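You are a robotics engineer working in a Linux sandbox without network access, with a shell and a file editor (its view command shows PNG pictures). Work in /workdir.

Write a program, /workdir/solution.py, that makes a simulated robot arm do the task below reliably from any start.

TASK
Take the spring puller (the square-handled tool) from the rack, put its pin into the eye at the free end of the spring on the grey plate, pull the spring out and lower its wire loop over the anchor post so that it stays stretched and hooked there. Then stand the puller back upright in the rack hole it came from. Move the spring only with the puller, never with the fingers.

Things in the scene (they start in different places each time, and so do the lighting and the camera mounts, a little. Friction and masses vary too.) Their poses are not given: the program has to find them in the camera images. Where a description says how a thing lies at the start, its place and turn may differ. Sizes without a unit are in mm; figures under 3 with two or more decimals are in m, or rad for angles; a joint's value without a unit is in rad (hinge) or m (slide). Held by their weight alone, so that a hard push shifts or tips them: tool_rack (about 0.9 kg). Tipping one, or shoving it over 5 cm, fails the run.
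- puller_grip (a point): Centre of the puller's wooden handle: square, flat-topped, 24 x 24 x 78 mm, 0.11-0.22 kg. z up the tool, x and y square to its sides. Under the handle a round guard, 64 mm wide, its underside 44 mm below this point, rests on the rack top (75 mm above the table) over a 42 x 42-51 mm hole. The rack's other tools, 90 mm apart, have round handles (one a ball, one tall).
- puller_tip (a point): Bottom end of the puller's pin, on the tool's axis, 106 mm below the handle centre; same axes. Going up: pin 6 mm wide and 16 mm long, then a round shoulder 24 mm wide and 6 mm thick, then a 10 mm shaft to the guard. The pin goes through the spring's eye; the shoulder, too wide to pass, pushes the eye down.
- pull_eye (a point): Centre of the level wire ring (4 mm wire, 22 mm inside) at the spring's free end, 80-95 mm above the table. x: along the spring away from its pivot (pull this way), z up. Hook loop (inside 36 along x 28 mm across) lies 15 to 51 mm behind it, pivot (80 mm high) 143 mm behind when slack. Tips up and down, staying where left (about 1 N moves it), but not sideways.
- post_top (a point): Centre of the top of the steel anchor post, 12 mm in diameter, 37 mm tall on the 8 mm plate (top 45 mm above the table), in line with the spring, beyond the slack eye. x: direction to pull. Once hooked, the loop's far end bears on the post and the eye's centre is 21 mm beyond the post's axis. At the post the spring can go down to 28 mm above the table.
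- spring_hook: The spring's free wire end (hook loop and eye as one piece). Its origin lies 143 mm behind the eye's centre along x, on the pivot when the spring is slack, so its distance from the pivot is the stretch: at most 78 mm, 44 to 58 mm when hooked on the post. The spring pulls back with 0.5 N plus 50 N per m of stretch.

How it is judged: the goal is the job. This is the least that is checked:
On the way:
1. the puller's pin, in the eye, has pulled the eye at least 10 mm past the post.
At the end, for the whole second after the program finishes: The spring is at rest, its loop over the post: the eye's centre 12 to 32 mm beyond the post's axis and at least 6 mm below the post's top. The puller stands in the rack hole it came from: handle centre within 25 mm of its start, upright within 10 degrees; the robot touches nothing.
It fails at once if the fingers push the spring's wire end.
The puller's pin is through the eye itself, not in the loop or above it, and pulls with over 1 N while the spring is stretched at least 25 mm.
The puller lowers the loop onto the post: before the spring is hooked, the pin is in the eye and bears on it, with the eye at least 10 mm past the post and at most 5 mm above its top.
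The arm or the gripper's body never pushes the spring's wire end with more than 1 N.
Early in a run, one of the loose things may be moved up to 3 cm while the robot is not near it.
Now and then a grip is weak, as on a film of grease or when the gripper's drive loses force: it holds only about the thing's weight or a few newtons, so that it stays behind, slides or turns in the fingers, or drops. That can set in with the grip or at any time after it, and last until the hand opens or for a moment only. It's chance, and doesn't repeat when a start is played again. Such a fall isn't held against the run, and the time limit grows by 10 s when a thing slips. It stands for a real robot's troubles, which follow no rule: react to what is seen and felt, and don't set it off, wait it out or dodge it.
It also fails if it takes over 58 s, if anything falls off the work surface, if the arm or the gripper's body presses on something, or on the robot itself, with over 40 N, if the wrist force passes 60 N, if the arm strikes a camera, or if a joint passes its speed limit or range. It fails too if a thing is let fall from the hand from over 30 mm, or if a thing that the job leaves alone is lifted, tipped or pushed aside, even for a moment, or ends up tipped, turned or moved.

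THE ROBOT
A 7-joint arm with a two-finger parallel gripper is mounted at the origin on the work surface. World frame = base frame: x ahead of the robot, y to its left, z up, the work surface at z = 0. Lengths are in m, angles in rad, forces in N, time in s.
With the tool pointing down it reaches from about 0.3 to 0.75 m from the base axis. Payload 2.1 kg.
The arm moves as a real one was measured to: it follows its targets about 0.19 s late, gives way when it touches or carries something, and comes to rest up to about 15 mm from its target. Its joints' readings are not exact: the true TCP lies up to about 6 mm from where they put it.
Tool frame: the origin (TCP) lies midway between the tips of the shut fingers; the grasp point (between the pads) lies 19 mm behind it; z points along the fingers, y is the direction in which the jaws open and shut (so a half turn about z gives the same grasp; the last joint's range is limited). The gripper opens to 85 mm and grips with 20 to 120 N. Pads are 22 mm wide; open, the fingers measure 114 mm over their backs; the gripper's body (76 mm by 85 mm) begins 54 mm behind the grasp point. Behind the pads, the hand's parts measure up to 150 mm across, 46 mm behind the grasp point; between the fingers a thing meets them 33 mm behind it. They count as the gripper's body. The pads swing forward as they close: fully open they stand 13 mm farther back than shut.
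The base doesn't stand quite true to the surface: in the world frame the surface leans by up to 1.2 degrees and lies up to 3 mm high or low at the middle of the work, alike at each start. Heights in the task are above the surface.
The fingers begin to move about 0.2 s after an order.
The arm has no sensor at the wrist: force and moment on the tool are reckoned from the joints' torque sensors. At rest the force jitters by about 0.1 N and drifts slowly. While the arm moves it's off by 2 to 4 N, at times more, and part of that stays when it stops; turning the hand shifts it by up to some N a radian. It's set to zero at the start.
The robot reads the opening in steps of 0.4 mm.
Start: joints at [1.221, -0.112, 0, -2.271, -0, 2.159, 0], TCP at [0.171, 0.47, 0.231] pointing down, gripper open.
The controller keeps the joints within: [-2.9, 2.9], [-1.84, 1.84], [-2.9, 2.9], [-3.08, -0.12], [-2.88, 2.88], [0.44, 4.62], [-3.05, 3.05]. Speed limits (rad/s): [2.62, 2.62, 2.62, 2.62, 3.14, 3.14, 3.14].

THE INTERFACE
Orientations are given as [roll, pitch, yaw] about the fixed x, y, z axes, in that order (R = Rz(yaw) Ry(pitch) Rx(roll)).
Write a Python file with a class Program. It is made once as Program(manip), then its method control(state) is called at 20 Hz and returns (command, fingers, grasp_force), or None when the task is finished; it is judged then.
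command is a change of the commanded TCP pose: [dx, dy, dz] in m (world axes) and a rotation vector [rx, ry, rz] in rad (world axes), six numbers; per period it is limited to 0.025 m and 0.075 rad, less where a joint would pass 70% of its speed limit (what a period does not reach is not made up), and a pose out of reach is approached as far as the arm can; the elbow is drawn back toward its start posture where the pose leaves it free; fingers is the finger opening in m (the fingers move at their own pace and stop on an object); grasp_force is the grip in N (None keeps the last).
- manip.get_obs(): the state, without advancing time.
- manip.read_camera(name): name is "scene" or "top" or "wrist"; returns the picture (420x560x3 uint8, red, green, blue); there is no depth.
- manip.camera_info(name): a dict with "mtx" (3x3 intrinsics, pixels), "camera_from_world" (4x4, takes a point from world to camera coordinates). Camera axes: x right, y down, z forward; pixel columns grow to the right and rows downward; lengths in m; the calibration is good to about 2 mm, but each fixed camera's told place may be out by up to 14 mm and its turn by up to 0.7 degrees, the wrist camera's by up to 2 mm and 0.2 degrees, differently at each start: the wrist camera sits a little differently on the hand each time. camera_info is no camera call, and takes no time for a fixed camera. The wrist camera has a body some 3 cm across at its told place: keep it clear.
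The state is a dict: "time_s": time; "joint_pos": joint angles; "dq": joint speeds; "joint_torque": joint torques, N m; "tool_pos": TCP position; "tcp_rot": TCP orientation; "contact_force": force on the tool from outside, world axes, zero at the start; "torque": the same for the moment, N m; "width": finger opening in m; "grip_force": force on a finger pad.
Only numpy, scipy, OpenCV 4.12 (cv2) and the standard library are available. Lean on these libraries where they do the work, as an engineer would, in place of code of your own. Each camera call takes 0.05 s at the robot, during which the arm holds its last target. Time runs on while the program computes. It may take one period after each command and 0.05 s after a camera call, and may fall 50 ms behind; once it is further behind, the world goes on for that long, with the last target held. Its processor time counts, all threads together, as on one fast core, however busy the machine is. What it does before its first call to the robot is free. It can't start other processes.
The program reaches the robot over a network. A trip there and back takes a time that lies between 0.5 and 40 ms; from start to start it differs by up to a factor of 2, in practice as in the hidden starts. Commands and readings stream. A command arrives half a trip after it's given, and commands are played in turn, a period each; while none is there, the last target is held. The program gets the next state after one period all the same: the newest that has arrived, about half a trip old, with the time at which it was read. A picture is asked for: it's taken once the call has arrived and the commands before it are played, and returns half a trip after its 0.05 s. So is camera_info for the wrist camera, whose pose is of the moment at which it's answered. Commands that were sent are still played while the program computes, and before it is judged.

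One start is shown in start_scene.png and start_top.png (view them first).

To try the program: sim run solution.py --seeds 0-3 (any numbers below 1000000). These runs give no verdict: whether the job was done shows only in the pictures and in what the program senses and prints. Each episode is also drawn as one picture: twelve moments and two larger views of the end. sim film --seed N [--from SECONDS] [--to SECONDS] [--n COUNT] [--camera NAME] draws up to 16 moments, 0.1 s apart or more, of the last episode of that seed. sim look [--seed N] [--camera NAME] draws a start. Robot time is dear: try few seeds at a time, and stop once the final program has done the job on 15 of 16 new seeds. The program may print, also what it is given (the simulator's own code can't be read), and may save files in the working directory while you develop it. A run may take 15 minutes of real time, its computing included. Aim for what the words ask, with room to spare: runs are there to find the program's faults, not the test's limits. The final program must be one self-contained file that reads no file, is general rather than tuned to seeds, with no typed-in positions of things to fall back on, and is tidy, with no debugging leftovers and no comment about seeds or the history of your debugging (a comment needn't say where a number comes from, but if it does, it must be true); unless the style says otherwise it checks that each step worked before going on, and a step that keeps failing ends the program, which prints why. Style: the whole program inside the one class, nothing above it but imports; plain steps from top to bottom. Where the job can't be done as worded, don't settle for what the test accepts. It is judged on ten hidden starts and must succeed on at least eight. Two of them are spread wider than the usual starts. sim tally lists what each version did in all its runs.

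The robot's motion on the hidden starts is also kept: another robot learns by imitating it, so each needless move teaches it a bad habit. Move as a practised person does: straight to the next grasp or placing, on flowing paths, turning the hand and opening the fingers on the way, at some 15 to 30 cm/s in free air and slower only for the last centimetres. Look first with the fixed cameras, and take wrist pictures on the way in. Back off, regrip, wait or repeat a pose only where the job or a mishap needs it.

View /workdir/start_scene.png

View /workdir/start_top.png

```bash
cd /workdir; ls -la; sim --help; sim run --help; sim look --help; sim film --help; nproc; python3 -c "import cv2,scipy,numpy;print(cv2.__version__,scipy.__version__,numpy.__version__)"
```

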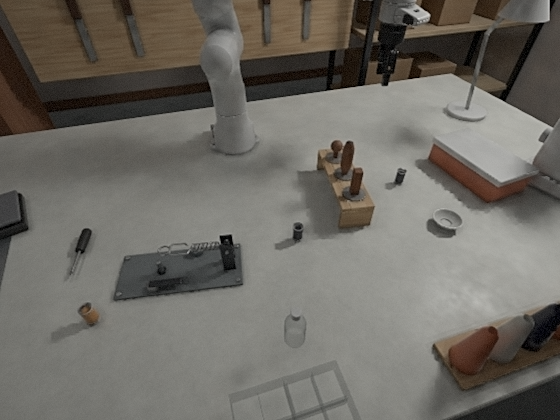

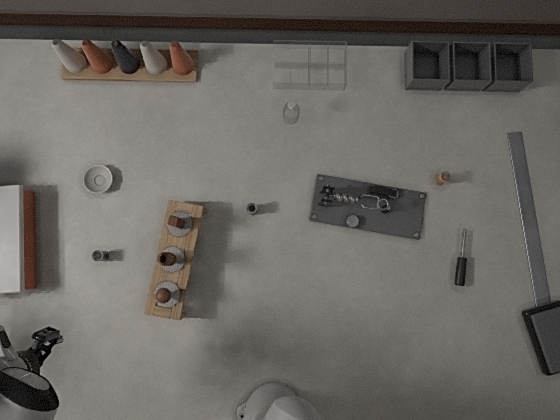

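```text
total 632
drwxr-xr-x  3 agent agent   4096 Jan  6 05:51 .
drwxr-xr-x 23 root  root    4096 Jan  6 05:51 ..
drwxr-xr-x  2 agent agent   4096 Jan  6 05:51 pics
-rw-r--r--  1 agent agent 315798 Jan  1  1970 start_scene.png
-rw-r--r--  1 agent agent 312609 Jan  1  1970 start_top.png
usage: sim [-h] {run,look,film,tally} ...

positional arguments:
  {run,look,film,tally}

options:
  -h, --help            show this help message and exit
usage: sim run [-h] [--seeds SEEDS] [--film] program

positional arguments:
  program

options:
  -h, --help     show this help message and exit
  --seeds SEEDS
  --film
usage: sim look [-h] [--seed SEED] [--camera CAMERA]

options:
  -h, --help       show this help message and exit
  --seed SEED
  --camera CAMERA
usage: sim film [-h] [--seed SEED] [--from START] [--to STOP] [--n N]
                [--camera CAMERA]

options:
  -h, --help       show this help message and exit
  --seed SEED
  --from START
  --to STOP
  --n N
  --camera CAMERA
4
4.12.0 1.16.1 2.3.5
```

```bash
cd /workdir; python3 -c "
import cv2,numpy as np
a=cv2.imread('start_scene.png');b=cv2.imread('start_top.png')
f=lambda i:cv2.resize(i,None,fx=5,fy=5,interpolation=cv2.INTER_CUBIC)
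cv2.imwrite('/tmp/z.png',np.vstack([np.hstack([f(a[200:320,105:255]),f(a[120:240,280:430])]),np.hstack([f(b[150:270,295:445]),f(b[200:320,100:250])])]))"
for s in 0 1 2 3 4 5; do sim look --seed $s; done; ls pics; sim tally
```

View /tmp/z.png

```text
picture: /workdir/pics/look_1.png
picture: /workdir/pics/look_2.png
picture: /workdir/pics/look_3.png
picture: /workdir/pics/look_4.png
picture: /workdir/pics/look_5.png
picture: /workdir/pics/look_6.png
look_1.png
look_2.png
look_3.png
look_4.png
look_5.png
look_6.png
no runs yet
```

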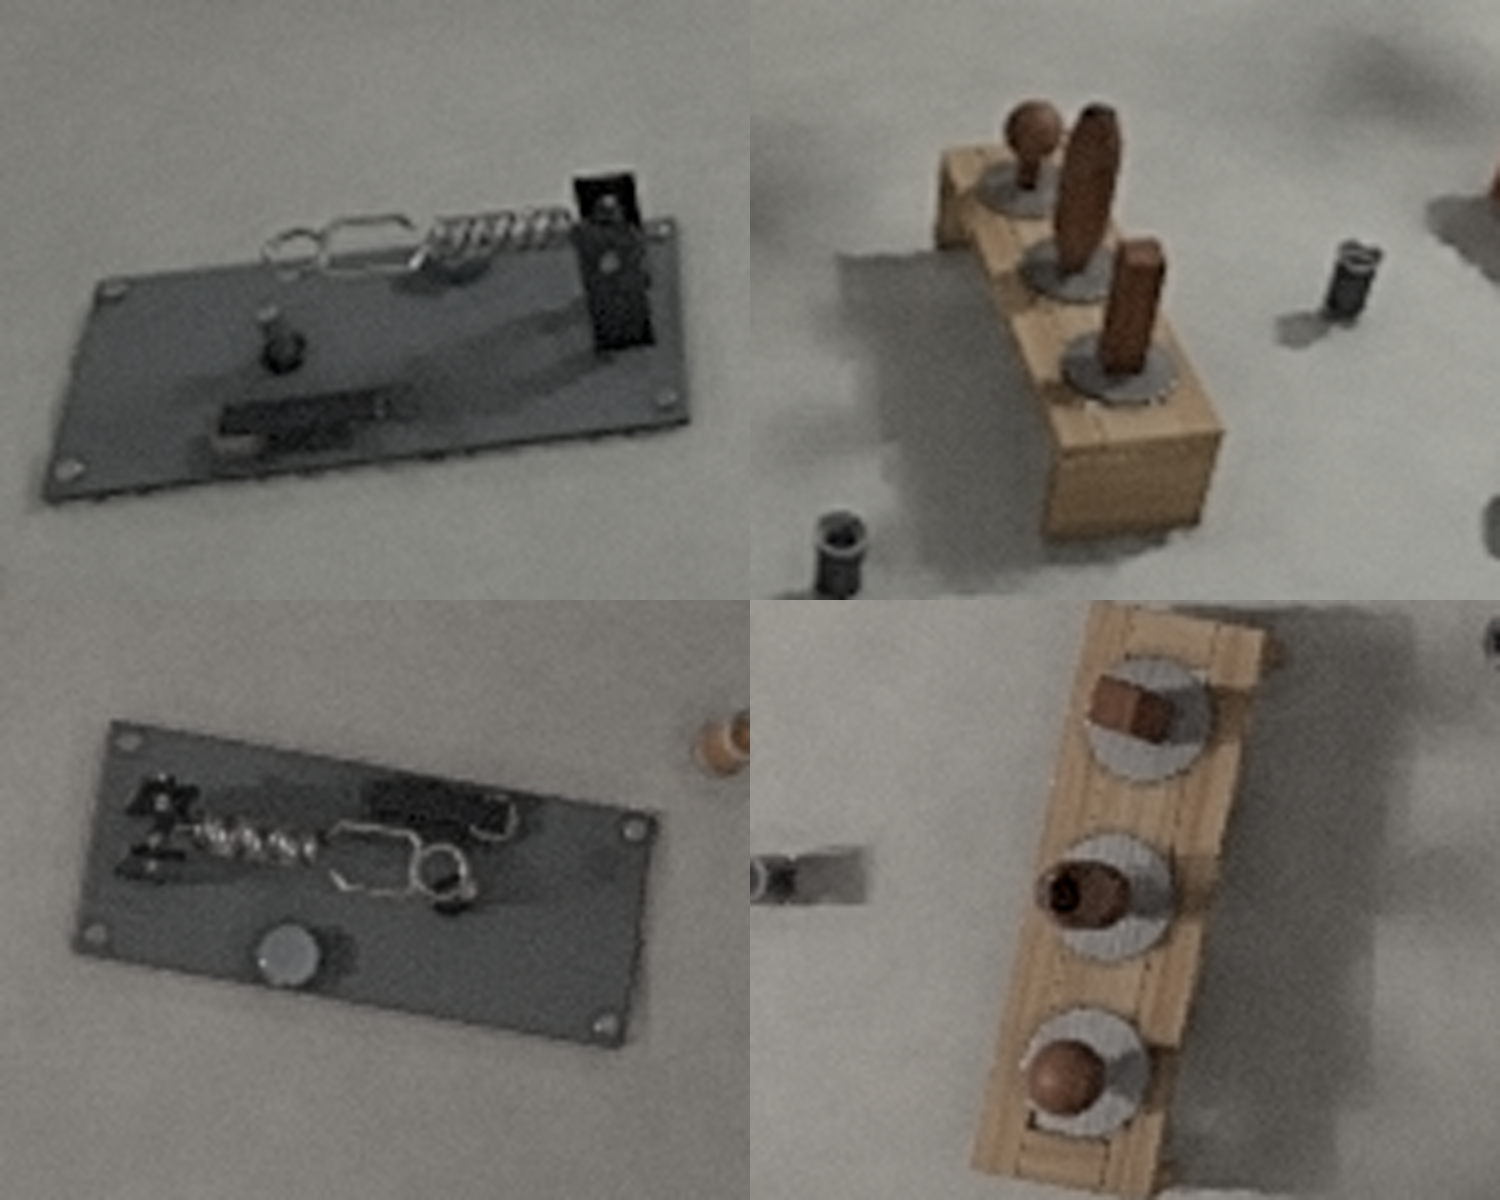

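```bash
cd /workdir; python3 -c "
import cv2,numpy as np
ims=[cv2.imread(f'pics/look_{i}.png') for i in range(1,7)]
print([i.shape for i in ims])
cv2.imwrite('/tmp/z.png',np.vstack([np.hstack(ims[:3]),np.hstack(ims[3:])]))"; sim look --seed 0 --camera wrist
```

View /tmp/z.png

```text
[(420, 560, 3), (420, 560, 3), (420, 560, 3), (420, 560, 3), (420, 560, 3), (420, 560, 3)]
picture: /workdir/pics/look_7.png
```

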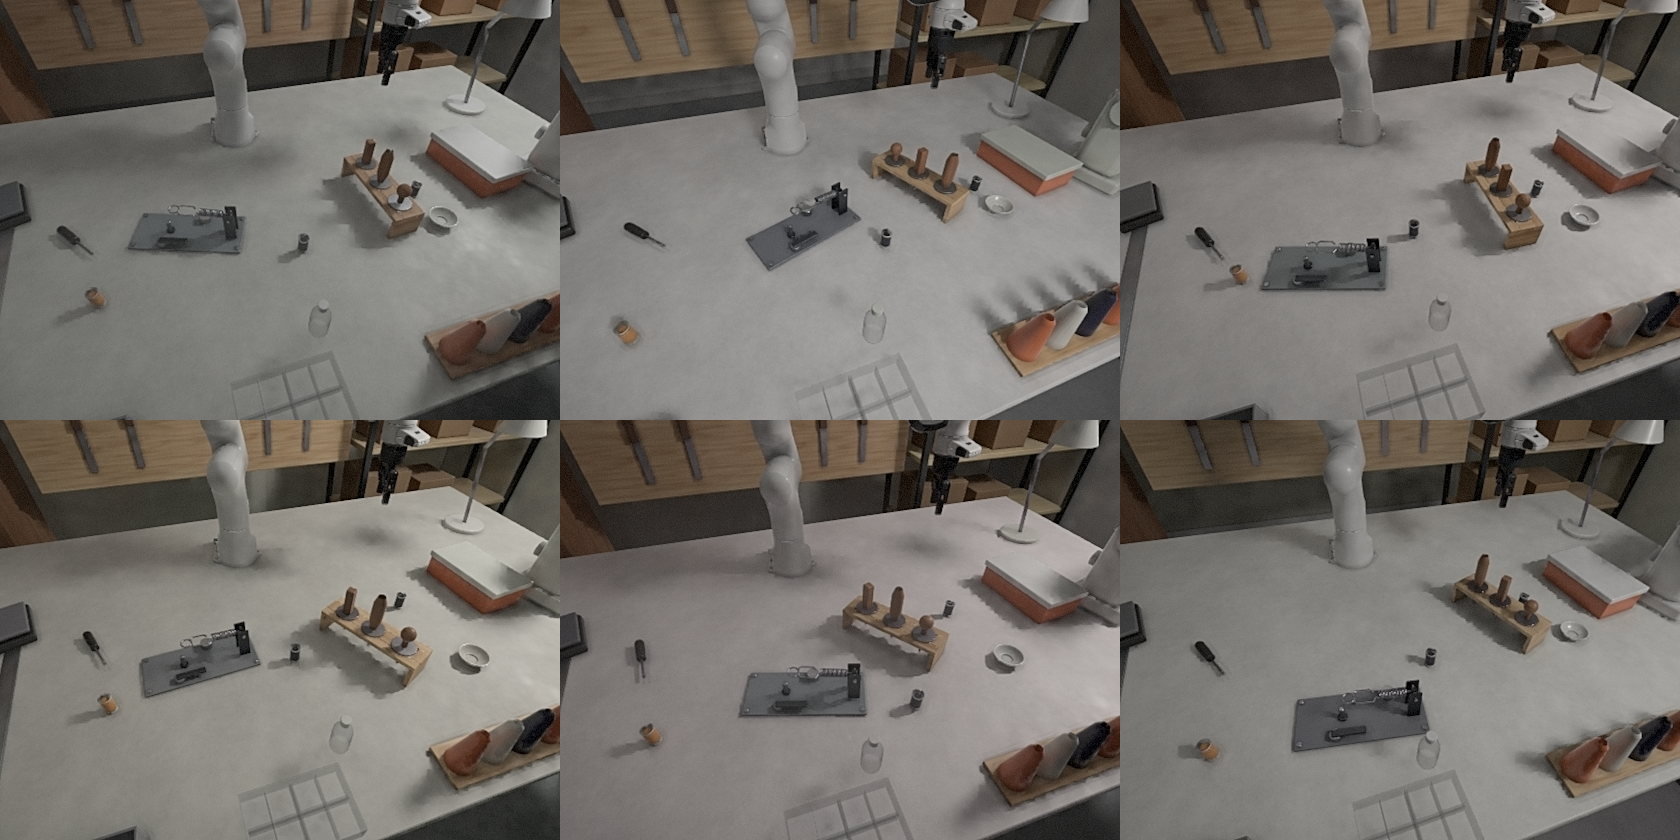

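View /workdir/pics/look_7.png

```bash
cd /workdir; mkdir -p data dev; cat > dev/cap.py <<'E'
import numpy as np, pickle, hashlib, os
class Program:
    def __init__(s,m): s.m=m
    def control(s,st):
        d={'st':st}
        for c in ('scene','top','wrist'):
            d[c]=(s.m.read_camera(c),s.m.camera_info(c))
        n=hashlib.md5(d['top'][0].tobytes()).hexdigest()[:6]
        pickle.dump(d,open(f'data/cap_{n}.pkl','wb'))
        np.set_printoptions(precision=4,suppress=True)
        print(n,os.getcwd())
        for c in ('scene','top','wrist'): print(c,d[c][1], np.linalg.inv(d[c][1]['camera_from_world']))
        print(st, s.m.get_obs()['time_s'])
        return None
E
time sim run dev/cap.py --seeds 0-0; ls data pics
```

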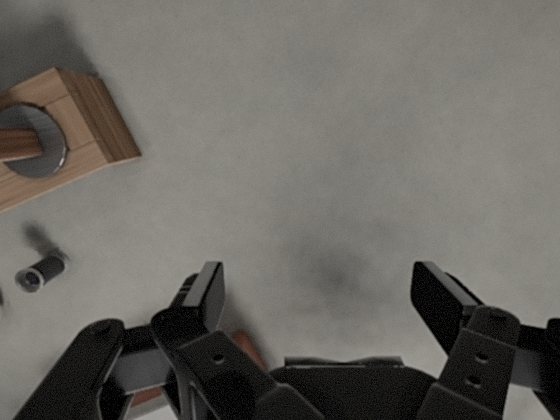

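```text
seed 0: ran (1.51 s)
  peaks (forces smoothed over 0.04 s; joint_speed as a share of its limit): {'wrist_N': 0.03, 'joint_speed': 0.0}
  printed:
    a4a8b2 /workdir
    scene {'mtx': array([[318.3159,   0.    , 276.9317],
           [  0.    , 318.3159, 211.8365],
           [  0.    ,   0.    ,   1.    ]]), 'camera_from_world': array([[ 0.2935,  0.9559,  0.0134, -0.162 ],
           [ 0.6815, -0.1994, -0.7042, -0.2693],
           [-0.6704,  0.2158, -0.7099,  1.2287],
           [ 0.    ,  0.    ,  0.    ,  1.    ]])} [[ 0.2935  0.6815 -0.6704  1.0548]
     [ 0.9559 -0.1994  0.2158 -0.164 ]
     [ 0.0134 -0.7042 -0.7099  0.6848]
     [ 0.      0.      0.      1.    ]]
    top {'mtx': array([[457.5725,   0.    , 274.5942],
           [  0.    , 457.5725, 208.5764],
           [  0.    ,   0.    ,   1.    ]]), 'camera_from_world': array([[-0.013 , -0.9999, -0.005 ,  0.0058],
           [-0.9902,  0.0136, -0.1391,  0.5347],
           [ 0.1392,  0.0031, -0.9903,  1.1733],
           [ 0.    ,  0.    ,  0.    ,  1.    ]])} [[-0.013  -0.9902  0.1392  0.3662]
     [-0.9999  0.0136  0.0031 -0.0051]
     [-0.005  -0.1391 -0.9903  1.2363]
     [ 0.      0.      0.      1.    ]]
    wrist {'mtx': array([[313.6365,   0.    , 284.549 ],
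           [  0.    , 313.6365, 207.3115],
           [  0.    ,   0.    ,   1.    ]]), 'camera_from_world': array([[-0.9391,  0.3436,  0.0011,  0.0137],
           [ 0.3309,  0.9035,  0.2722, -0.5147],
           [ 0.0926,  0.256 , -0.9622,  0.2424],
           [ 0.    ,  0.    ,  0.    ,  1.    ]])} [[-0.9391  0.3309  0.0926  0.1607]
     [ 0.3436  0.9035  0.256   0.3983]
     [ 0.0011  0.2722 -0.9622  0.3733]
     [ 0.      0.      0.      1.    ]]
    {'time_s': 0.0, 'joint_pos': array([ 1.221 , -0.1088,  0.    , -2.2716, -0.    ,  2.1589,  0.    ]), 'dq': array([-0.0022, -0.0009, -0.0015,  0.0004,  0.0012,  0.0035, -0.0001]), 'joint_torque': array([ -0.1332, -27.5044,  -0.2391,  23.1742,   0.6573,   2.4908,
             0.0523]), 'tool_pos': array([0.1711, 0.4691, 0.2296]), 'tcp_rot': array([3.1416, 0.0038, 1.221 ]), 'contact_force': array([0., 0., 0.]), 'torque': array([-0.0018, -0.0012, -0.0028]), 'grip_force': 0.0, 'width': 0.085555} 0.2
1 run
data:
cap_a4a8b2.pkl

pics:
look_1.png
look_2.png
look_3.png
look_4.png
look_5.png
look_6.png
look_7.png

real	0m4.467s
user	0m0.033s
sys	0m0.017s
```

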